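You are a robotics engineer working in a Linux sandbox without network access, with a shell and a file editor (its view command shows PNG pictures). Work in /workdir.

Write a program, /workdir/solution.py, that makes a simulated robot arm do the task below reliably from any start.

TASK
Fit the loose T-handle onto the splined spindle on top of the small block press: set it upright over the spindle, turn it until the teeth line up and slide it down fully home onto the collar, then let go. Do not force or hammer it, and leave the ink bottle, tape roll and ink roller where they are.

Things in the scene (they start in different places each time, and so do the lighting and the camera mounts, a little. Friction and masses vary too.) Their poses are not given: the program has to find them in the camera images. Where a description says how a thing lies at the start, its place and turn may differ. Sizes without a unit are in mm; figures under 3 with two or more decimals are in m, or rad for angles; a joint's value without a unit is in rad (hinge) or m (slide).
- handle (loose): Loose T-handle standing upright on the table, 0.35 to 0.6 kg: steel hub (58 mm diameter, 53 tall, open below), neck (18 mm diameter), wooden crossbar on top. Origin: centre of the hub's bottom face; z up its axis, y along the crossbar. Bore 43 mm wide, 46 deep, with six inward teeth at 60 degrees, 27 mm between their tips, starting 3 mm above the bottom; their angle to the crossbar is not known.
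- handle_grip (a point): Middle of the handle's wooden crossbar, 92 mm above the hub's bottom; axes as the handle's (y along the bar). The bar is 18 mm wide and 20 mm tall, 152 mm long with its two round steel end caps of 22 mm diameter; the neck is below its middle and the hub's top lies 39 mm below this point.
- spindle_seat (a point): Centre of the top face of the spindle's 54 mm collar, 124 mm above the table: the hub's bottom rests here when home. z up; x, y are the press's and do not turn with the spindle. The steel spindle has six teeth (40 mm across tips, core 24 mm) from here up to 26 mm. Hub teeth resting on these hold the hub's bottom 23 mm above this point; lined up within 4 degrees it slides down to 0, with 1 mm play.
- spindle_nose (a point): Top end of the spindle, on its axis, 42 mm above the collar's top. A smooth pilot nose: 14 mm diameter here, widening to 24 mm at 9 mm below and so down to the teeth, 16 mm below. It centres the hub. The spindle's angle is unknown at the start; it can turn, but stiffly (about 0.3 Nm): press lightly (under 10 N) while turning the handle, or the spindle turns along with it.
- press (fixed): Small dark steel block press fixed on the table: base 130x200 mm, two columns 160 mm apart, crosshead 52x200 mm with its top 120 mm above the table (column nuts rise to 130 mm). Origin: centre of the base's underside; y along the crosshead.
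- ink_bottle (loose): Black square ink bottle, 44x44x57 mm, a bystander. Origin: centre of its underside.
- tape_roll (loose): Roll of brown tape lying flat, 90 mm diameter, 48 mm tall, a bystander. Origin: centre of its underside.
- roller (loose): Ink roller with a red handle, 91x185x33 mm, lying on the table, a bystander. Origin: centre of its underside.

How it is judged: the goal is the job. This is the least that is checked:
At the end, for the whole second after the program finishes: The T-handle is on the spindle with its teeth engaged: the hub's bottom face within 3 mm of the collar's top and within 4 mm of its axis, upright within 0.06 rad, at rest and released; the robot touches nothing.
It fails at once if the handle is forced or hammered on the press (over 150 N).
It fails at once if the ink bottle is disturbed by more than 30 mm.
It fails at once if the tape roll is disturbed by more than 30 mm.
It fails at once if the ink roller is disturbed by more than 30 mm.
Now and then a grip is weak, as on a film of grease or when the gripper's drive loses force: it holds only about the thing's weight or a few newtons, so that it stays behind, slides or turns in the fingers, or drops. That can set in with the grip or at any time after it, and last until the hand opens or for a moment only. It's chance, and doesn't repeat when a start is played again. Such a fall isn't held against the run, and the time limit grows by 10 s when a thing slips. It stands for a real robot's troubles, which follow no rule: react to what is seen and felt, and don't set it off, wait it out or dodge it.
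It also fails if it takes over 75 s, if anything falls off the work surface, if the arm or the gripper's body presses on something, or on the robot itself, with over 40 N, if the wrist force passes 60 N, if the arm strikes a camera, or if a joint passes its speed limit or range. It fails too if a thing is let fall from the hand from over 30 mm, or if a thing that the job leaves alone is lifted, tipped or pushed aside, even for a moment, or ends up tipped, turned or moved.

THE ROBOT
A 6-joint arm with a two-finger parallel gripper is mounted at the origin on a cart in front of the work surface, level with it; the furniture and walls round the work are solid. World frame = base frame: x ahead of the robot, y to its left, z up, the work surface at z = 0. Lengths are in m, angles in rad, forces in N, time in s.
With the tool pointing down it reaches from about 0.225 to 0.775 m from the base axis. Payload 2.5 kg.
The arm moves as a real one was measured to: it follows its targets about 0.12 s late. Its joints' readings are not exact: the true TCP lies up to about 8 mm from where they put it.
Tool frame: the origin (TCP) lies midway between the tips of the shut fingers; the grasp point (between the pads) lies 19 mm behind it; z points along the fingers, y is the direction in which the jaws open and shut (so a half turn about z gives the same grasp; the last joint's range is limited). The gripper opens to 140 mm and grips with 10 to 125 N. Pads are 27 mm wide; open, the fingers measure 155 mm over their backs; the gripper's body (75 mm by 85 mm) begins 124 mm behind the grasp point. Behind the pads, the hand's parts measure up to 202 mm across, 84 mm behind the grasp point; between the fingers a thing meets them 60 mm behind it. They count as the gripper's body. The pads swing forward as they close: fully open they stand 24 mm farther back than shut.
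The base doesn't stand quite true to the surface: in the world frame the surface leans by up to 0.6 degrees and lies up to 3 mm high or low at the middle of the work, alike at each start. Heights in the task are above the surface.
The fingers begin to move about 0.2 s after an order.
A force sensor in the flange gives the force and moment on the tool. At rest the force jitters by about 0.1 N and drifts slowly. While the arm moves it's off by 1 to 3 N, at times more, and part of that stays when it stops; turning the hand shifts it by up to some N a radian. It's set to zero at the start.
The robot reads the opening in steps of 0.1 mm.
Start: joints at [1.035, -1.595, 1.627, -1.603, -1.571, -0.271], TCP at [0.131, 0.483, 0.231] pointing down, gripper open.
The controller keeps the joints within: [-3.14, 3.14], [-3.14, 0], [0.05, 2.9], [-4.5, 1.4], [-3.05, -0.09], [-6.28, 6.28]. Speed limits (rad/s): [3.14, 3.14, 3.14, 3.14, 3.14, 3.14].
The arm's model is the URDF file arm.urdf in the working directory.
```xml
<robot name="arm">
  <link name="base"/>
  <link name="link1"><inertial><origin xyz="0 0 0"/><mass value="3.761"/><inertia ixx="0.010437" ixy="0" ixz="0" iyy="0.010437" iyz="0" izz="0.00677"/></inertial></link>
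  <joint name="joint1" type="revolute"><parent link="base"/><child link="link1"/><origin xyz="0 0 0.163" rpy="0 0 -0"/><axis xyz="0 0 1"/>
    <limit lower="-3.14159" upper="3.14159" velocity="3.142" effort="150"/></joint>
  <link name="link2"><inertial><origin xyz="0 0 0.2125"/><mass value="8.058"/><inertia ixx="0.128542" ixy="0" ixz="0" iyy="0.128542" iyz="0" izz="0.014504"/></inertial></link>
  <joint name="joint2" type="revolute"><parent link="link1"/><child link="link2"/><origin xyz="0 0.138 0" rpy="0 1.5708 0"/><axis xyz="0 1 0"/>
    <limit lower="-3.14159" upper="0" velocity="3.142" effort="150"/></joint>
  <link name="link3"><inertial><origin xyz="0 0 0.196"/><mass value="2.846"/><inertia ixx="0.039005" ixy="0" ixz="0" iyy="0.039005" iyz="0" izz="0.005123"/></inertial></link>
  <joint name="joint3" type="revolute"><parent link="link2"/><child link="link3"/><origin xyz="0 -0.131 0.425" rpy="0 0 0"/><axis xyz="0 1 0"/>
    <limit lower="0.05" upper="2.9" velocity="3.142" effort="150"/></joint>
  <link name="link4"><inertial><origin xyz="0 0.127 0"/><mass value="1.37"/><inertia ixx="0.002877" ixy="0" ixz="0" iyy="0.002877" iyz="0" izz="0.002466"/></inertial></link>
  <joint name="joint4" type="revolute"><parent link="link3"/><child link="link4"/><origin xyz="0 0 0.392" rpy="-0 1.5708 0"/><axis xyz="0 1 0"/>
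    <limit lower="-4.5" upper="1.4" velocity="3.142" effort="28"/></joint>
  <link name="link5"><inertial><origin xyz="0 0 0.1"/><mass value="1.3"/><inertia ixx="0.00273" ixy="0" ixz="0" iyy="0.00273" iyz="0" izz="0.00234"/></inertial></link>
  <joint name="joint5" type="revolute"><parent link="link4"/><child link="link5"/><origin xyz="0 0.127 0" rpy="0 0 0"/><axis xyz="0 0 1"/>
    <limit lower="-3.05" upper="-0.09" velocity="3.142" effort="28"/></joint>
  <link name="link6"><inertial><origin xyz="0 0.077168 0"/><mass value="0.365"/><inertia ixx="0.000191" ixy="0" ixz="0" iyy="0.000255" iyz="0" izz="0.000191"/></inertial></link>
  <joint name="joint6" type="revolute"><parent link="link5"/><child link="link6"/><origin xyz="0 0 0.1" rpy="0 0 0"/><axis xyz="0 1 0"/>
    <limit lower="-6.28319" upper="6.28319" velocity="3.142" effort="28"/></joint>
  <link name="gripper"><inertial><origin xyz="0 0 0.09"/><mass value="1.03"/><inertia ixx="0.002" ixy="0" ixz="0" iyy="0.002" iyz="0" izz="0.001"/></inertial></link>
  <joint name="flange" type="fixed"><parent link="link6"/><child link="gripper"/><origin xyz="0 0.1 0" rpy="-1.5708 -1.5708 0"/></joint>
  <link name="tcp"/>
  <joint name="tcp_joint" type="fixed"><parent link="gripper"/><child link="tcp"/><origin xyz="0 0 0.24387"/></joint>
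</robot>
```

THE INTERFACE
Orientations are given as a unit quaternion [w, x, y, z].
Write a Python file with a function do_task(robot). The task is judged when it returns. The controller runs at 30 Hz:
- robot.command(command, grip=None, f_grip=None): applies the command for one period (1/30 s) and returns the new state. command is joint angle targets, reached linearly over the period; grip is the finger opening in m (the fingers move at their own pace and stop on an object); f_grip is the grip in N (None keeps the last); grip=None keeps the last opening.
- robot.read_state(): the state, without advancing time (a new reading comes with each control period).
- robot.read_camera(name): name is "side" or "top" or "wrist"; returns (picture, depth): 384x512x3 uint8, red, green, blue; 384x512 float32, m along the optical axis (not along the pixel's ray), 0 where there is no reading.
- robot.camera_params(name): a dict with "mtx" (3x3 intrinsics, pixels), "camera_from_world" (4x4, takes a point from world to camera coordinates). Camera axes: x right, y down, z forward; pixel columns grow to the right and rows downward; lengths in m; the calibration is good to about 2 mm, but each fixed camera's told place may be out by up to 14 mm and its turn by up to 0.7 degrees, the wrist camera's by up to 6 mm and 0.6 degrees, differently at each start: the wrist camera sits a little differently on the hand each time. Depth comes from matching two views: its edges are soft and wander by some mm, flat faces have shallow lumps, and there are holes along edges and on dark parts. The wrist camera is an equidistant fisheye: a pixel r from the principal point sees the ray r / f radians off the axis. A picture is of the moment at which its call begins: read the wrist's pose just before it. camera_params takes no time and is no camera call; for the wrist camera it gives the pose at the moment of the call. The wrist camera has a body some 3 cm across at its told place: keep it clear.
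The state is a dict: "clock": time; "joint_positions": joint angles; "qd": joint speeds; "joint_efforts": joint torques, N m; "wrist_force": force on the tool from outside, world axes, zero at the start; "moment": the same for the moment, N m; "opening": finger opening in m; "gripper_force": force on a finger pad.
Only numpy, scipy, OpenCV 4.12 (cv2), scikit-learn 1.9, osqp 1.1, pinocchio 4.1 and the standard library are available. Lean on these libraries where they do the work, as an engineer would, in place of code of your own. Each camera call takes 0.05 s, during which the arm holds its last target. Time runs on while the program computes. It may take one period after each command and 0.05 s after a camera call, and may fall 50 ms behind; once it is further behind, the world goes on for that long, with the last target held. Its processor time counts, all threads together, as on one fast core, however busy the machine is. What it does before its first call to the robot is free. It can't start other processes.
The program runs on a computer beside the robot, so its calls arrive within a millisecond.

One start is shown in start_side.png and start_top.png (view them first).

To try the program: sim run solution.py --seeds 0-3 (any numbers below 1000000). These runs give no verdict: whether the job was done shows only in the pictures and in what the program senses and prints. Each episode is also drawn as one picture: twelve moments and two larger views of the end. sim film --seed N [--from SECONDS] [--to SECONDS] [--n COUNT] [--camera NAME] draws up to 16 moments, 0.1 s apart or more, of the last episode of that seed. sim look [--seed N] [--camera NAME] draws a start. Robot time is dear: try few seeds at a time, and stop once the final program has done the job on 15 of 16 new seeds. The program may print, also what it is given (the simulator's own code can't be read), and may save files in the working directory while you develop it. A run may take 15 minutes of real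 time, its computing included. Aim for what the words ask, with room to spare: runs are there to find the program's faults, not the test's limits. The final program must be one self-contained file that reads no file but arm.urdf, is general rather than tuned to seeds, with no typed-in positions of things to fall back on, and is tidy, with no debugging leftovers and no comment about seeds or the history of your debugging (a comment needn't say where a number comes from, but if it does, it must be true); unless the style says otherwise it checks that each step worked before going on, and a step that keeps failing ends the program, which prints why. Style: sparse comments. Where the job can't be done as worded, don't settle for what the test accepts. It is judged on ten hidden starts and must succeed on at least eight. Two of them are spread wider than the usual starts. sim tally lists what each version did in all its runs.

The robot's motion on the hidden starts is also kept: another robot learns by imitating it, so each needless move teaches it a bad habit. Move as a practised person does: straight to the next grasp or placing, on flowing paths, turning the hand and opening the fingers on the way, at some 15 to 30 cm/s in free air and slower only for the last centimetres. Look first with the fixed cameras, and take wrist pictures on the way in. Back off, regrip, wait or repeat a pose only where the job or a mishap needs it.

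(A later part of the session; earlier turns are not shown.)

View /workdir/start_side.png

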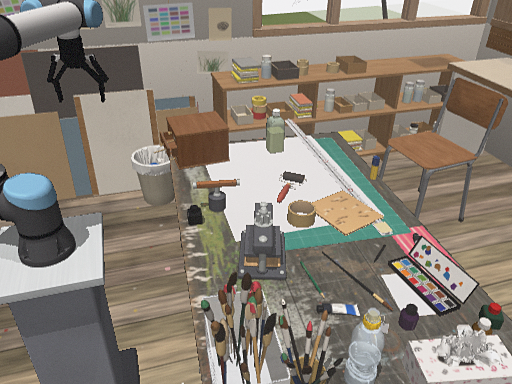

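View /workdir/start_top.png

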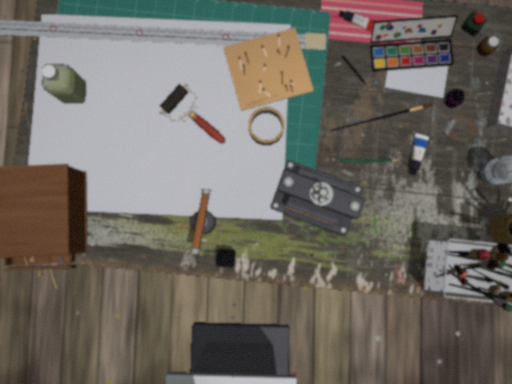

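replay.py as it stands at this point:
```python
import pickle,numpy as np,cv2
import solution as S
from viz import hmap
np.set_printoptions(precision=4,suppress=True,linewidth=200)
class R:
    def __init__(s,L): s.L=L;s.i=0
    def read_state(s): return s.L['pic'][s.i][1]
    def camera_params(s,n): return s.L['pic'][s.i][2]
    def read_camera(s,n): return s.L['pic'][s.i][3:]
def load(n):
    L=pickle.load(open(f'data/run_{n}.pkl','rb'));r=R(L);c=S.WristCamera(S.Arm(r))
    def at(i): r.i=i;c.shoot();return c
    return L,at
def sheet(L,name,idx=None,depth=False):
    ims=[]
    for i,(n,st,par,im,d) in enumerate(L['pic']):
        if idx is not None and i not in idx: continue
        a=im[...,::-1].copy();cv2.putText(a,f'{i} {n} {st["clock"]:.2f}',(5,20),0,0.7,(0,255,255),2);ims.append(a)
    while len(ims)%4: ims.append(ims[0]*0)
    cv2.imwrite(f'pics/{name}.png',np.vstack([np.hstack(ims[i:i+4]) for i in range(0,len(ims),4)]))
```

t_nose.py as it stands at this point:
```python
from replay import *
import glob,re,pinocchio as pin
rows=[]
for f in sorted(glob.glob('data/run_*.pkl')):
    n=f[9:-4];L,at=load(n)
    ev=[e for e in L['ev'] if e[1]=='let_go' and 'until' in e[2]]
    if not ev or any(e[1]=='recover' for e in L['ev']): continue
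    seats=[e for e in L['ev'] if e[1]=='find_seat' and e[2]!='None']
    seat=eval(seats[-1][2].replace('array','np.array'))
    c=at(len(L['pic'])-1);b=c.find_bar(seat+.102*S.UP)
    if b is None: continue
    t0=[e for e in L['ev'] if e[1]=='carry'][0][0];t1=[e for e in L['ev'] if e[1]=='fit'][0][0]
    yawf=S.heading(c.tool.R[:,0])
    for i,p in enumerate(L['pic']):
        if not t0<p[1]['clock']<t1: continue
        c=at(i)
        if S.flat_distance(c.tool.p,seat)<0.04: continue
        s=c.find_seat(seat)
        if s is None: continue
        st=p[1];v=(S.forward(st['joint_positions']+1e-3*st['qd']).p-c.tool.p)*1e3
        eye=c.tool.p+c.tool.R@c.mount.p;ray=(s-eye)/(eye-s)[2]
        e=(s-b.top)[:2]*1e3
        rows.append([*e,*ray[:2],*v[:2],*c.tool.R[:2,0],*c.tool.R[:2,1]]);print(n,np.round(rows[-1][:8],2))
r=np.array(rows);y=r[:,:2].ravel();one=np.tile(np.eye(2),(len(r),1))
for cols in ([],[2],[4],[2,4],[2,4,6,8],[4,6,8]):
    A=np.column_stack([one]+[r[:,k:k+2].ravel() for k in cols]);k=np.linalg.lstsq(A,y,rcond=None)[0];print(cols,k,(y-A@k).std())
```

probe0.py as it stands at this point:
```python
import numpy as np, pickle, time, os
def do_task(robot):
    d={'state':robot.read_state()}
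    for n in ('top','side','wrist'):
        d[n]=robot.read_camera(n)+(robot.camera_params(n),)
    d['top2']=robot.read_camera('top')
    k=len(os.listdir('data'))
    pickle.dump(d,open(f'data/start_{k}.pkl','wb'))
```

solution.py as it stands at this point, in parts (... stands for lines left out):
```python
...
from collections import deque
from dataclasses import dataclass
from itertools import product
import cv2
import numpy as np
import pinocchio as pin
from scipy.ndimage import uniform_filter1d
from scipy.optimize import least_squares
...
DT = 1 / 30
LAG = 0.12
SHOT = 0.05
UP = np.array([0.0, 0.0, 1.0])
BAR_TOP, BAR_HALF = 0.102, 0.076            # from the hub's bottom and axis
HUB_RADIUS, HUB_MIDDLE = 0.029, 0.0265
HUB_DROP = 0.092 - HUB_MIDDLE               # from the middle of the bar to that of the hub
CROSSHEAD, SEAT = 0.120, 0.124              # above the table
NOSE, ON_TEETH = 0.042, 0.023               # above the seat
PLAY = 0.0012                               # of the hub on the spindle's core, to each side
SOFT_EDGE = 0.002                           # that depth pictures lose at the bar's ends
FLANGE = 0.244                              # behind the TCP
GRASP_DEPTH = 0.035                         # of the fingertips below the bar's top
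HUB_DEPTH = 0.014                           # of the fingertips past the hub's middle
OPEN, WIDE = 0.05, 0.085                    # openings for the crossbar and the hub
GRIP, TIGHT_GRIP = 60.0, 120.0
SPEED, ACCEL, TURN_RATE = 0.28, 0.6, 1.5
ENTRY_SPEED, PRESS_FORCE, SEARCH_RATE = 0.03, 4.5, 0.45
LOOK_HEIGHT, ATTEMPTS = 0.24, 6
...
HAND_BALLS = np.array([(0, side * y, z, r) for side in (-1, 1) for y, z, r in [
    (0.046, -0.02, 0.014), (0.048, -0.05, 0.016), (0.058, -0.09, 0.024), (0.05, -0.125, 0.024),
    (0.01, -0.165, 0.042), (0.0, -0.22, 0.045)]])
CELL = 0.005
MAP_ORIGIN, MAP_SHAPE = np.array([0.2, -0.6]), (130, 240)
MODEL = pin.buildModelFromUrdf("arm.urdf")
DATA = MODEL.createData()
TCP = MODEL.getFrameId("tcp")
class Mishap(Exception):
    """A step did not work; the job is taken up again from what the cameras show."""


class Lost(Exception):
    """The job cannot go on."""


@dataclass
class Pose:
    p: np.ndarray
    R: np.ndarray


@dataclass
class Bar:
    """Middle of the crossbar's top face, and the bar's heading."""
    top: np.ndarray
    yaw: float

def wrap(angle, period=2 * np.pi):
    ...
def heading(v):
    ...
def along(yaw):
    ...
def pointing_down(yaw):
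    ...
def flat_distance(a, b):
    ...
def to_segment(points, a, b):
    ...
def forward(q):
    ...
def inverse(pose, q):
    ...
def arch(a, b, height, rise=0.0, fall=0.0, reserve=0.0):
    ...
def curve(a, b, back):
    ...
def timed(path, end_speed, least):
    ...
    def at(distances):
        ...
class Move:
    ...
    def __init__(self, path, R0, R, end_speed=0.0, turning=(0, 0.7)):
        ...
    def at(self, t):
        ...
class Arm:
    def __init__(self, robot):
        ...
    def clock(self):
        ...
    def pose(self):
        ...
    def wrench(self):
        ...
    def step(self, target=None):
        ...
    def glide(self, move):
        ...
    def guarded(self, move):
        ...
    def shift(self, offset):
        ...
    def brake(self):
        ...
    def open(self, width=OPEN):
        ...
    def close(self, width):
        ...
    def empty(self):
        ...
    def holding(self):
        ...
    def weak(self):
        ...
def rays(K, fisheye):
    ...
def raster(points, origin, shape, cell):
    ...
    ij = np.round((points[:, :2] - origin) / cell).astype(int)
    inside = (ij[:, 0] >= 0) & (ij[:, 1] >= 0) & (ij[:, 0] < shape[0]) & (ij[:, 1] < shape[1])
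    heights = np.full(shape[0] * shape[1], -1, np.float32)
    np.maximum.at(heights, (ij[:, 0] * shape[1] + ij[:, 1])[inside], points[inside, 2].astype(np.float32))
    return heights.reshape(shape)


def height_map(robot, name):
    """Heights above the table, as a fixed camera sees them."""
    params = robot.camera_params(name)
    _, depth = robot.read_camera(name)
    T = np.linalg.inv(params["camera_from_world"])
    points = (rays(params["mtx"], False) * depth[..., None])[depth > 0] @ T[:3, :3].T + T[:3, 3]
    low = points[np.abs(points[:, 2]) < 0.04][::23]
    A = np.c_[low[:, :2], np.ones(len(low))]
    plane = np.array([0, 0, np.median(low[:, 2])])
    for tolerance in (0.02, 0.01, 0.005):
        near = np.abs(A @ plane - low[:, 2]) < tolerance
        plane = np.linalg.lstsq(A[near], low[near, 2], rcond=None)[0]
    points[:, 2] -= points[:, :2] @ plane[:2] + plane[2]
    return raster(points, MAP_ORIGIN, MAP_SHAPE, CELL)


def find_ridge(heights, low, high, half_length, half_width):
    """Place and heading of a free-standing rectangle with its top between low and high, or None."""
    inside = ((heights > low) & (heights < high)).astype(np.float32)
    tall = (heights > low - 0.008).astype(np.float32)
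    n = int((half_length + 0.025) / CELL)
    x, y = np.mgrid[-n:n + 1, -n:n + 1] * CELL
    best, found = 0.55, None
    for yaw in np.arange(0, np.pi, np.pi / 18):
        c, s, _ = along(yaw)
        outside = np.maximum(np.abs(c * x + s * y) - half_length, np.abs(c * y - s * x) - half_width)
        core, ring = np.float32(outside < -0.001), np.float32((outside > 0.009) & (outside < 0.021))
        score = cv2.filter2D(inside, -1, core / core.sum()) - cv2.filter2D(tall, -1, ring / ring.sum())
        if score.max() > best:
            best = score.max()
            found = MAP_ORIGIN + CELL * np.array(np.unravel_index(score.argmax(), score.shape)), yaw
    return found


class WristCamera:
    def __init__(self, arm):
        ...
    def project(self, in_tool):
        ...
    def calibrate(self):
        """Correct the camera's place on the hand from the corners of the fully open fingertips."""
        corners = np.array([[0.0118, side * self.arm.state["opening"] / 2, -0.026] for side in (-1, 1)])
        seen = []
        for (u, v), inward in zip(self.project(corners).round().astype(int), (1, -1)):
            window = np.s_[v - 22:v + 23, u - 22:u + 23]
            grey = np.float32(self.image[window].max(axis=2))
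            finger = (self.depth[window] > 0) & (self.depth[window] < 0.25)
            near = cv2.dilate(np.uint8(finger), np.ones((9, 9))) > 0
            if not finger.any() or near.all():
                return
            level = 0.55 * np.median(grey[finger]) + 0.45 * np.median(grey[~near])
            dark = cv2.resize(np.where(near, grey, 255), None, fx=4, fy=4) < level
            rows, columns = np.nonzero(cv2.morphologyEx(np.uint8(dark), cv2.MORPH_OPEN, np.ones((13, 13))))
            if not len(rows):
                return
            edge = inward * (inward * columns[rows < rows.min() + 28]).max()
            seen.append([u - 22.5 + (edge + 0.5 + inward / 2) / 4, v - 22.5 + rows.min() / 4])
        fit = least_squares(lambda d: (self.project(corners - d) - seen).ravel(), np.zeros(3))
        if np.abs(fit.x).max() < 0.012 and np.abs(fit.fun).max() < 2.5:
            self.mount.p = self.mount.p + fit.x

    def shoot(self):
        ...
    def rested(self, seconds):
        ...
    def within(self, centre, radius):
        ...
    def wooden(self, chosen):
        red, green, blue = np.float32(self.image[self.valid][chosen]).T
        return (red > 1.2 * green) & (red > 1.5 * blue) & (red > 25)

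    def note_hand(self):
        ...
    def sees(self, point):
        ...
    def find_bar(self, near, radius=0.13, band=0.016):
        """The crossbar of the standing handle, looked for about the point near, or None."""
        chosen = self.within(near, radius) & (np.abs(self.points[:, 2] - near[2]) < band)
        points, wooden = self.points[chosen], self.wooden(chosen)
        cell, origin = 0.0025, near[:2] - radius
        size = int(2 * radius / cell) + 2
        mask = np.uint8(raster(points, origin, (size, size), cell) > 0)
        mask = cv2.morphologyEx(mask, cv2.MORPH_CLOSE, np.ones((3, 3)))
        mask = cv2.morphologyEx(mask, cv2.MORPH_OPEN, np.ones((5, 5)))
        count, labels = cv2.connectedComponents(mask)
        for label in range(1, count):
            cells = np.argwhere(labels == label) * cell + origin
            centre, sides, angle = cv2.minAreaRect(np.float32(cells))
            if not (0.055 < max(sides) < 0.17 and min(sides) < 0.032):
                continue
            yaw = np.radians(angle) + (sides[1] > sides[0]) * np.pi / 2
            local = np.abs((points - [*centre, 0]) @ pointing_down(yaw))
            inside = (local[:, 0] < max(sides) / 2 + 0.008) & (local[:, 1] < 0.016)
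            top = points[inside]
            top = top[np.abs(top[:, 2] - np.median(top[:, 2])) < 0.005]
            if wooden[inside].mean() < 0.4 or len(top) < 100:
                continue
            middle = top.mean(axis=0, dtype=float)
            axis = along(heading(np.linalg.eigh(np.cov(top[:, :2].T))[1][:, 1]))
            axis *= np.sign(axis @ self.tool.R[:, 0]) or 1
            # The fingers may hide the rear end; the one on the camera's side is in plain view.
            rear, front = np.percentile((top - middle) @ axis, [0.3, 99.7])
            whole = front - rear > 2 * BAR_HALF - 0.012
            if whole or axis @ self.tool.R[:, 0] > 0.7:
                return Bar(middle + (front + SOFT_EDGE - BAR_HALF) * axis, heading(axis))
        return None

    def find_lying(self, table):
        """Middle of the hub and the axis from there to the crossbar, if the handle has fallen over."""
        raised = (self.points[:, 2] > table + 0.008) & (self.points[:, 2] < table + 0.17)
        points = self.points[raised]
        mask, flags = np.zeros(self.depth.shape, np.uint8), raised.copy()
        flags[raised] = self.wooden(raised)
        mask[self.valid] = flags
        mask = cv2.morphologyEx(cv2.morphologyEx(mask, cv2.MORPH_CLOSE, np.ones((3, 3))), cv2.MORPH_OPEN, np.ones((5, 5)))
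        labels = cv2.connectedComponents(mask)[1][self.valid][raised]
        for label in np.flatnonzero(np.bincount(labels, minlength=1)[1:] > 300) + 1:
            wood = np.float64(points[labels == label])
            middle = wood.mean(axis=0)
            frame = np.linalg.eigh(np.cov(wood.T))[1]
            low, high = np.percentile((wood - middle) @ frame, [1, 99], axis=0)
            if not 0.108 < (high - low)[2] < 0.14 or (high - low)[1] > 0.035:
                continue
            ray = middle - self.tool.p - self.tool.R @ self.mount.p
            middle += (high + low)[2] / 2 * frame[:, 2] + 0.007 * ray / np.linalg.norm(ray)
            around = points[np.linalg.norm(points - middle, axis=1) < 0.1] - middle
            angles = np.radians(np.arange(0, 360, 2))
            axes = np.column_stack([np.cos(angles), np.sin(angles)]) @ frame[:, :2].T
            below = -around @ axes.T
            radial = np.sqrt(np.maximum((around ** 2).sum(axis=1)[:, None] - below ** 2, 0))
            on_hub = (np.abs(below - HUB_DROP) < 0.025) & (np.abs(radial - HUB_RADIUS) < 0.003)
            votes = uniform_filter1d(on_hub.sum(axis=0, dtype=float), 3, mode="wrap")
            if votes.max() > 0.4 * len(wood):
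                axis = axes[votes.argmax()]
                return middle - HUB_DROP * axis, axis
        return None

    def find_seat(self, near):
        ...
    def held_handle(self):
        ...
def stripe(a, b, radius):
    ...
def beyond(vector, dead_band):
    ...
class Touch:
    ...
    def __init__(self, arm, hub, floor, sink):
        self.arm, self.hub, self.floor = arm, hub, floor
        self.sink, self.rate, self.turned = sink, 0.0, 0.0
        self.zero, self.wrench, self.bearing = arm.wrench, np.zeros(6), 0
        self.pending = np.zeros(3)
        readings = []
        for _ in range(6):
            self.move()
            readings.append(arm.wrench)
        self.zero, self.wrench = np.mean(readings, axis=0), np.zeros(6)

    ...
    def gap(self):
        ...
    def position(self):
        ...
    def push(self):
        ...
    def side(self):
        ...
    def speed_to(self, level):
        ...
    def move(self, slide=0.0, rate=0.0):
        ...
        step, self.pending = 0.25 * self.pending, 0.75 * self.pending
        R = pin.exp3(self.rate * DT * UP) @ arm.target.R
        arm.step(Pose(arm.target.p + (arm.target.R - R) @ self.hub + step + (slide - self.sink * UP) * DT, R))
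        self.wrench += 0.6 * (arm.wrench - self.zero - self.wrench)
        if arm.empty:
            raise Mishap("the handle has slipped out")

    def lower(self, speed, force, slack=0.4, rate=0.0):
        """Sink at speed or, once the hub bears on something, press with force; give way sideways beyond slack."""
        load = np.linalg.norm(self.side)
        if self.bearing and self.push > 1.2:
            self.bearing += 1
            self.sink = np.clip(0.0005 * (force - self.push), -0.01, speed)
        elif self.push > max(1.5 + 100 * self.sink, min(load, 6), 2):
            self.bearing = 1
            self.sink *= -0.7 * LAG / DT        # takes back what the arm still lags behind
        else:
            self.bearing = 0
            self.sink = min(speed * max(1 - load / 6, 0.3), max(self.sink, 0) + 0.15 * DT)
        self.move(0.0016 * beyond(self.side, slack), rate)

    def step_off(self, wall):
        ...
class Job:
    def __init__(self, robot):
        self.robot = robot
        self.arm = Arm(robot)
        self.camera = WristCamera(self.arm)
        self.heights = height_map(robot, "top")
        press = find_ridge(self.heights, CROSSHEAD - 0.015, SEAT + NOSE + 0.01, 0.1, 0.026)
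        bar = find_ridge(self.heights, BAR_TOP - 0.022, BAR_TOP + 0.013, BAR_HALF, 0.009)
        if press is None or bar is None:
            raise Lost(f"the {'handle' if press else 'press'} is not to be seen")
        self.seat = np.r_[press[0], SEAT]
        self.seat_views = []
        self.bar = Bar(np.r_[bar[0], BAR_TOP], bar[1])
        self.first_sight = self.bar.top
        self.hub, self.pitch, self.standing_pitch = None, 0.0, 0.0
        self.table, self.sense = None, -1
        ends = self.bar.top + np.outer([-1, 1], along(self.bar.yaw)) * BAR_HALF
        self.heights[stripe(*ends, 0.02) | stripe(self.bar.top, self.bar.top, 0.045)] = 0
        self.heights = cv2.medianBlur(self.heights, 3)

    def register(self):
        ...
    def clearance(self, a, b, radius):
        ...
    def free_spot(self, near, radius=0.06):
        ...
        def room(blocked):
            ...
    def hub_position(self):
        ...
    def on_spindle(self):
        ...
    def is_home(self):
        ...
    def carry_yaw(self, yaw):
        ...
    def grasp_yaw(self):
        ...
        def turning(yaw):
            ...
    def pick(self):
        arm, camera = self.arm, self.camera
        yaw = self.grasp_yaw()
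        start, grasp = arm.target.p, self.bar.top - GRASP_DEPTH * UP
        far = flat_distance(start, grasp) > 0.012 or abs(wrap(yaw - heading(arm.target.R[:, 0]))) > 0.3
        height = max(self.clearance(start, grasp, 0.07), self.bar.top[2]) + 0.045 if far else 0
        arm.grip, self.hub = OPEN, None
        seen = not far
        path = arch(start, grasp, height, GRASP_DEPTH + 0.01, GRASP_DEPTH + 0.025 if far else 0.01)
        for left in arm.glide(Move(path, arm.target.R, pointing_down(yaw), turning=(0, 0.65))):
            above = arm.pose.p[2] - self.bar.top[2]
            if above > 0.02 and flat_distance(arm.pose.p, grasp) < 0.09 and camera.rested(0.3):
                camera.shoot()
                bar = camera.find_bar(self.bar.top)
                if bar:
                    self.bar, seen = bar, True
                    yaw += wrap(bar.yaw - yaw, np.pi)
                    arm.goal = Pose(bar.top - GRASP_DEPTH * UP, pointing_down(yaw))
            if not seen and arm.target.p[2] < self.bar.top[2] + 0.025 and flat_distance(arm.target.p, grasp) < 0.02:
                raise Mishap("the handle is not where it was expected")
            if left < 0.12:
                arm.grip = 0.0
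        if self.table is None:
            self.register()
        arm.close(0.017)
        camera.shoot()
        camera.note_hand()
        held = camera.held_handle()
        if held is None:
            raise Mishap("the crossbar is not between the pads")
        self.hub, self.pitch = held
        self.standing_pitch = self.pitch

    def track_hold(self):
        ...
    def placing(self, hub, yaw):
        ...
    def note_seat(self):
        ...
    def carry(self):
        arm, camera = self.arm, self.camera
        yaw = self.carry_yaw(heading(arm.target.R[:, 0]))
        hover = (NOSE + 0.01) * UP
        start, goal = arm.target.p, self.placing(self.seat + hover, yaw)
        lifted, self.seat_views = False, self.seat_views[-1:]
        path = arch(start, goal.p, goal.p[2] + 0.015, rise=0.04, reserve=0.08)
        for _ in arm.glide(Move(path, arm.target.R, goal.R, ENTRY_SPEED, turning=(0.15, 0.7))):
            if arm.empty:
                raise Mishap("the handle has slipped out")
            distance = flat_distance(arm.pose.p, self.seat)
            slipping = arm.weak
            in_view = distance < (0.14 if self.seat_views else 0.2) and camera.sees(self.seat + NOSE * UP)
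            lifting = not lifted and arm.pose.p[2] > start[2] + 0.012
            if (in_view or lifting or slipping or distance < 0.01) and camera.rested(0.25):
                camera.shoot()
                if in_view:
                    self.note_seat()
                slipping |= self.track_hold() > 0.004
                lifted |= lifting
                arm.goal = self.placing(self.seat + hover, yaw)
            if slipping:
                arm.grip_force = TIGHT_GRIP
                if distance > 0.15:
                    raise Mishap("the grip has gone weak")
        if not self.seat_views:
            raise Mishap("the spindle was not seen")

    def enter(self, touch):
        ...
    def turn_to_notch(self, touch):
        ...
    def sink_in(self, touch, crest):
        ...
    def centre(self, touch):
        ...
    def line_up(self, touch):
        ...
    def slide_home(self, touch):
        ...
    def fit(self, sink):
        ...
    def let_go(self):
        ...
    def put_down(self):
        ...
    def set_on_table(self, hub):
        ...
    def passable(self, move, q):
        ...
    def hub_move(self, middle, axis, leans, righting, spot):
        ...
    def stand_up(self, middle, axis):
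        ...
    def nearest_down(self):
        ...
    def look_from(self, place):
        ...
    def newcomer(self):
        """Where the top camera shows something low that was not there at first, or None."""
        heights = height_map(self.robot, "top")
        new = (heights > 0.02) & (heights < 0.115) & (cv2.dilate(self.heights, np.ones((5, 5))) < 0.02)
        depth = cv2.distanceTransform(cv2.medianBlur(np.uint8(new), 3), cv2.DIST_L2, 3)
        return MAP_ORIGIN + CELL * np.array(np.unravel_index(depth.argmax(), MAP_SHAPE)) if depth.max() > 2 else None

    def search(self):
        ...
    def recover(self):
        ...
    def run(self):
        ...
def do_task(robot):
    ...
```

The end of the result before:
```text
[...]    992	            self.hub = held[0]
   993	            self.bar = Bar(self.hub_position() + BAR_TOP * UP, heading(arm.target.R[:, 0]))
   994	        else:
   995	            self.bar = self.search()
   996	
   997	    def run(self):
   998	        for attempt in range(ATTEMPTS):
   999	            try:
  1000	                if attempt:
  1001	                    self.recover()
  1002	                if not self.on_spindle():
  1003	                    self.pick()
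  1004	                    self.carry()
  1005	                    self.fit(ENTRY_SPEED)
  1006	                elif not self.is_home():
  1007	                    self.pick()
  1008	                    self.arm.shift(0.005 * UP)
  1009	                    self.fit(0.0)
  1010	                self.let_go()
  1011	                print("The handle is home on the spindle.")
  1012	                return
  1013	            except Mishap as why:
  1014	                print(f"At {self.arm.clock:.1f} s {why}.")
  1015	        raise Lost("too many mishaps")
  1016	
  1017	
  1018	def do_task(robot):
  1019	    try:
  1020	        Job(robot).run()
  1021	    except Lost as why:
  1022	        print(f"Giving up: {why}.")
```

```bash
cd /workdir; cat > t_m.py <<'E'
from replay import *
import glob
L,at=load(9271858246)
t=[e for e in L['ev'] if e[1]=='carry'][0][0]
i=[k for k,p in enumerate(L['pic']) if p[1]['clock']<t][-1];c=at(i);c.note_hand()
class A: pass
c.arm=A()
for D in (0.13,0.16,0.2,0.3,0.5):
    row=[]
    for b in np.radians(np.arange(-180,180,15)):
        seat=np.array([0.5,D,0.124]);yaw0=np.pi/2+b;yaw=np.pi/2+np.clip(b,-1.4,1.4)
        m=S.Move(S.arch(np.array([.5,0,.067]),seat+[0,0,.118],.257,rise=.04,reserve=.08),S.pointing_down(yaw0),S.pointing_down(yaw),.03,(0.15,.7));n=0
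        for t in np.arange(0,m.duration,1/30):
            c.arm.pose=m.at(t);n+=S.flat_distance(c.arm.pose.p,seat)<.2 and c.sees(seat+.042*S.UP)
        row.append(int(n))
    print(D,row)
W=[]
for f in sorted(glob.glob('data/run_*.pkl')):
    L,at=load(f[9:-4]);ev=[e for e in L['ev'] if e[1]=='find_bar' and e[2]!='None']
    for e in ev[:1]+ev[-1:]:
        b=eval('S.'+e[2].replace('array','np.array'));c=at([k for k,p in enumerate(L['pic']) if p[1]['clock']<e[0]-.01 and p[0]=='wrist'][-1])
        l=np.abs((c.points-b.top)@S.pointing_down(b.yaw));m=(l[:,0]<.08)&(l[:,1]<.016)&(l[:,2]<.016)
        col=np.median(c.image[c.valid][m],0);W.append([c.wooden(m).mean(),col[0],col[0]/col[1],col[0]/col[2]])
print(np.percentile(W,[0,5,50],axis=0))
class R1:
    def __init__(s,d): s.d=d
    def camera_params(s,n): return s.d[n][2]
    def read_camera(s,n): return s.d[n][:2]
for k in range(16):
    d=pickle.load(open(f'data/start_{k}.pkl','rb'));o=[]
    for n in('top','side'):
        H=S.height_map(R1(d),n)
        if n=='side':H=cv2.morphologyEx(H,cv2.MORPH_CLOSE,np.ones((3,3)))
        o+=[S.find_ridge(H,.105,.176,.1,.026),S.find_ridge(H,.08,.115,.076,.009)]
    print(k,[None if o[j+2] is None else (o[j+2][0]-o[j][0]).round(3) for j in(0,1)])
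E
OPENBLAS_NUM_THREADS=1 python3 t_m.py
```

```text
0.13 [26, 25, 23, 24, 30, 44, 44, 45, 45, 45, 46, 31, 21, 25, 36, 41, 33, 31, 33, 29, 19, 15, 14, 15]
0.16 [28, 26, 25, 27, 39, 47, 47, 41, 47, 48, 33, 25, 17, 18, 27, 34, 31, 30, 30, 34, 23, 18, 17, 16]
0.2 [31, 29, 26, 29, 36, 36, 36, 36, 37, 37, 29, 21, 14, 15, 21, 33, 30, 28, 29, 31, 26, 21, 18, 19]
0.3 [26, 22, 19, 19, 19, 19, 19, 20, 20, 21, 21, 17, 10, 11, 12, 16, 17, 17, 17, 17, 17, 17, 17, 20]
0.5 [21, 19, 19, 19, 19, 19, 19, 19, 20, 20, 21, 17, 10, 11, 12, 15, 17, 17, 17, 17, 17, 17, 17, 17]
[[  0.7493  85.       1.192    1.6053]
 [  0.7863  93.75     1.3423   1.8606]
 [  0.829  179.5      1.4412   2.1609]]
0 [array([ 0.02 , -0.025]), array([ 0.015, -0.015])]
1 [array([-0.08,  0.23]), array([-0.01 ,  0.005])]
2 [array([0.   , 0.015]), array([0.   , 0.015])]
3 [array([0.01, 0.01]), array([0.01 , 0.015])]
4 [array([-0.005, -0.005]), array([-0.005,  0.005])]
5 [array([ 0.01, -0.01]), array([ 0.   , -0.005])]
6 [array([0.015, 0.005]), array([0.02, 0.02])]
7 [array([-0.01,  0.01]), array([-0.015,  0.015])]
8 [array([-0.025, -0.005]), array([-0.035,  0.005])]
9 [array([ 0.   , -0.015]), array([0.005, 0.   ])]
10 [array([0.   , 0.005]), array([-0.005,  0.015])]
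11 [array([ 0.02, -0.01]), array([0.02, 0.  ])]
12 [array([-0.015,  0.   ]), array([-0.02,  0.  ])]
13 [array([-0.075,  0.385]), array([-0.015, -0.01 ])]
14 [array([ 0.  , -0.02]), array([-0.005, -0.015])]
15 [array([0., 0.]), array([0., 0.])]
```

```bash
cd /workdir; python3 - <<'E'
s=open('solution.py').read()
def rep(a,b):
    global s
    assert s.count(a)==1,a
    s=s.replace(a,b)
rep("inside = ((heights > low) & (heights < high)).astype(np.float32)","inside = cv2.morphologyEx(np.float32((heights > low) & (heights < high)), cv2.MORPH_CLOSE, np.ones((3, 3)))")
rep("tall = (heights > low - 0.008).astype(np.float32)","tall = np.float32(heights > low - 0.008)")
rep("(red > 1.2 * green) & (red > 1.5 * blue)","(red > 1.15 * green) & (red > 1.35 * blue)")
rep('''def height_map(robot, name):
    """Heights above the table, as a fixed camera sees them."""
    params = robot.camera_params(name)
    _, depth = robot.read_camera(name)''','''def height_map(robot):
    """Heights above the table, as the top camera sees them."""
    params = robot.camera_params("top")
    _, depth = robot.read_camera("top")''')
rep('height_map(robot, "top")','height_map(robot)')
rep('height_map(self.robot, "top")','height_map(self.robot)')
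rep("""        mask = cv2.morphologyEx(cv2.morphologyEx(mask, cv2.MORPH_CLOSE, np.ones((3, 3))), cv2.MORPH_OPEN, np.ones((5, 5)))
        labels = cv2.connectedComponents(mask)[1][self.valid][raised]
""","""        labels = blobs(mask)[1][self.valid][raised]
""")
rep("""        mask = np.uint8(raster(points, origin, (size, size), cell) > 0)
        mask = cv2.morphologyEx(mask, cv2.MORPH_CLOSE, np.ones((3, 3)))
        mask = cv2.morphologyEx(mask, cv2.MORPH_OPEN, np.ones((5, 5)))
        count, labels = cv2.connectedComponents(mask)
""","""        count, labels = blobs(raster(points, origin, (size, size), cell) > 0)
""")
rep("def height_map(",'''def blobs(mask):
    mask = cv2.morphologyEx(np.uint8(mask), cv2.MORPH_CLOSE, np.ones((3, 3)))
    return cv2.connectedComponents(cv2.morphologyEx(mask, cv2.MORPH_OPEN, np.ones((5, 5))))


def height_map(''')
rep("""        for left in arm.glide(Move(path, arm.target.R, pointing_down(yaw), turning=(0, 0.65))):
""","""        turning = (0.25, 0.7) if start[2] < self.bar.top[2] + 0.01 else (0, 0.65)
        for left in arm.glide(Move(path, arm.target.R, pointing_down(yaw), turning=turning)):
""")
rep("""            if (in_view or lifting or slipping or distance < 0.01) and camera.rested(0.25):
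""","""            due = camera.rested(0.25 if self.seat_views else 0.15)
            if due and (in_view or lifting or slipping or distance < 0.01):
""")
rep('''from the corners of the fully open fingertips."""''','''from the corners of the fully open fingertips' outline."""''')
rep("""    def lower(self, speed, force, slack=0.4, rate=0.0):
        \"\"\"Sink at speed or, once the hub bears on something, press with force; give way sideways beyond slack.\"\"\"""",
"""    def lower(self, speed, force, slack=0.4, rate=0.0):
        \"\"\"Sink at speed or, once the hub bears, press with force; give way to side forces beyond slack.\"\"\"""")
rep("""        self.zero, self.wrench, self.bearing = arm.wrench, np.zeros(6), 0
        self.pending = np.zeros(3)
""","""        self.zero, self.wrench = arm.wrench, np.zeros(6)
        self.bearing = 0                        # periods for which the hub has rested on something
        self.pending = np.zeros(3)
""")
open('solution.py','w').write(s)
E
awk 'length>120{print FILENAME": "FNR}' solution.py
cat > t_c.py <<'E'
import pickle,numpy as np,re
src=open('solution.py').read().replace("best, found = 0.55, None","best, found = -9, None").replace("    return found\n","    return found,best\n")
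S={};exec(src.replace('@dataclass','@dataclass'),globals())
class R1:
    def __init__(s,d): s.d=d
    def camera_params(s,n): return s.d[n][2]
    def read_camera(s,n): return s.d[n][:2]
o=[]
for k in range(16):
    H=height_map(R1(pickle.load(open(f'data/start_{k}.pkl','rb'))));r=[]
    for a in((.105,.176,.1,.026),(.08,.115,.076,.009)):
        f,b=find_ridge(H,*a);G=H.copy();G[stripe(f[0],f[0],.11)]=0;r+=[b,find_ridge(G,*a)[1]]
    o.append(r)
print(np.min(o,0),np.max(o,0))
E
OPENBLAS_NUM_THREADS=1 python3 t_c.py; sim run solution.py --seeds 100-107
```

```text
[0.8858793  0.6451613  0.8105264  0.13270678] [0.96306074 0.67741936 0.94736844 0.2607527 ]
seed 100: ran (17.52 s, 0.19 s of it while the program computed)
  peaks (forces smoothed over 0.04 s; joint_speed as a share of its limit): {'wrist_N': 7.71, 'joint_speed': 0.26}
  printed:
    At 9.0 s the grip has gone weak.
    The handle is home on the spindle.
seed 101: ran (16.06 s, 0.09 s of it while the program computed)
  peaks (forces smoothed over 0.04 s; joint_speed as a share of its limit): {'wrist_N': 5.52, 'joint_speed': 0.55}
  printed:
    At 4.3 s the grip has gone weak.
    The handle is home on the spindle.
seed 102: ran (13.61 s, 0.12 s of it while the program computed)
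  peaks (forces smoothed over 0.04 s; joint_speed as a share of its limit): {'wrist_N': 6.94, 'joint_speed': 0.2}
  printed:
    The handle is home on the spindle.
seed 103: ran (15.02 s, 0.21 s of it while the program computed)
  peaks (forces smoothed over 0.04 s; joint_speed as a share of its limit): {'wrist_N': 5.42, 'joint_speed': 0.26}
  printed:
    The handle is home on the spindle.
seed 104: ran (16.92 s, 0.15 s of it while the program computed)
  peaks (forces smoothed over 0.04 s; joint_speed as a share of its limit): {'wrist_N': 5.93, 'joint_speed': 0.27}
  printed:
    At 5.2 s the grip has gone weak.
    The handle is home on the spindle.
seed 105: ran (15.79 s, 0.17 s of it while the program computed)
  peaks (forces smoothed over 0.04 s; joint_speed as a share of its limit): {'wrist_N': 6.72, 'joint_speed': 0.27}
  printed:
    The handle is home on the spindle.
seed 106: ran (12.94 s, 0.21 s of it while the program computed)
  peaks (forces smoothed over 0.04 s; joint_speed as a share of its limit): {'wrist_N': 5.91, 'joint_speed': 0.21}
  printed:
    The handle is home on the spindle.
seed 107: ran (14.64 s, 0.14 s of it while the program computed)
  peaks (forces smoothed over 0.04 s; joint_speed as a share of its limit): {'wrist_N': 5.37, 'joint_speed': 0.26}
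  printed:
    The handle is home on the spindle.
seed 100 drawn, picture: /workdir/pics/film_61_100.png
seed 101 drawn, picture: /workdir/pics/film_61_101.png
seed 102 drawn, picture: /workdir/pics/film_61_102.png
seed 103 drawn, picture: /workdir/pics/film_61_103.png
seed 104 drawn, picture: /workdir/pics/film_61_104.png
seed 105 drawn, picture: /workdir/pics/film_61_105.png
seed 106 drawn, picture: /workdir/pics/film_61_106.png
seed 107 drawn, picture: /workdir/pics/film_61_107.png
8 run
```

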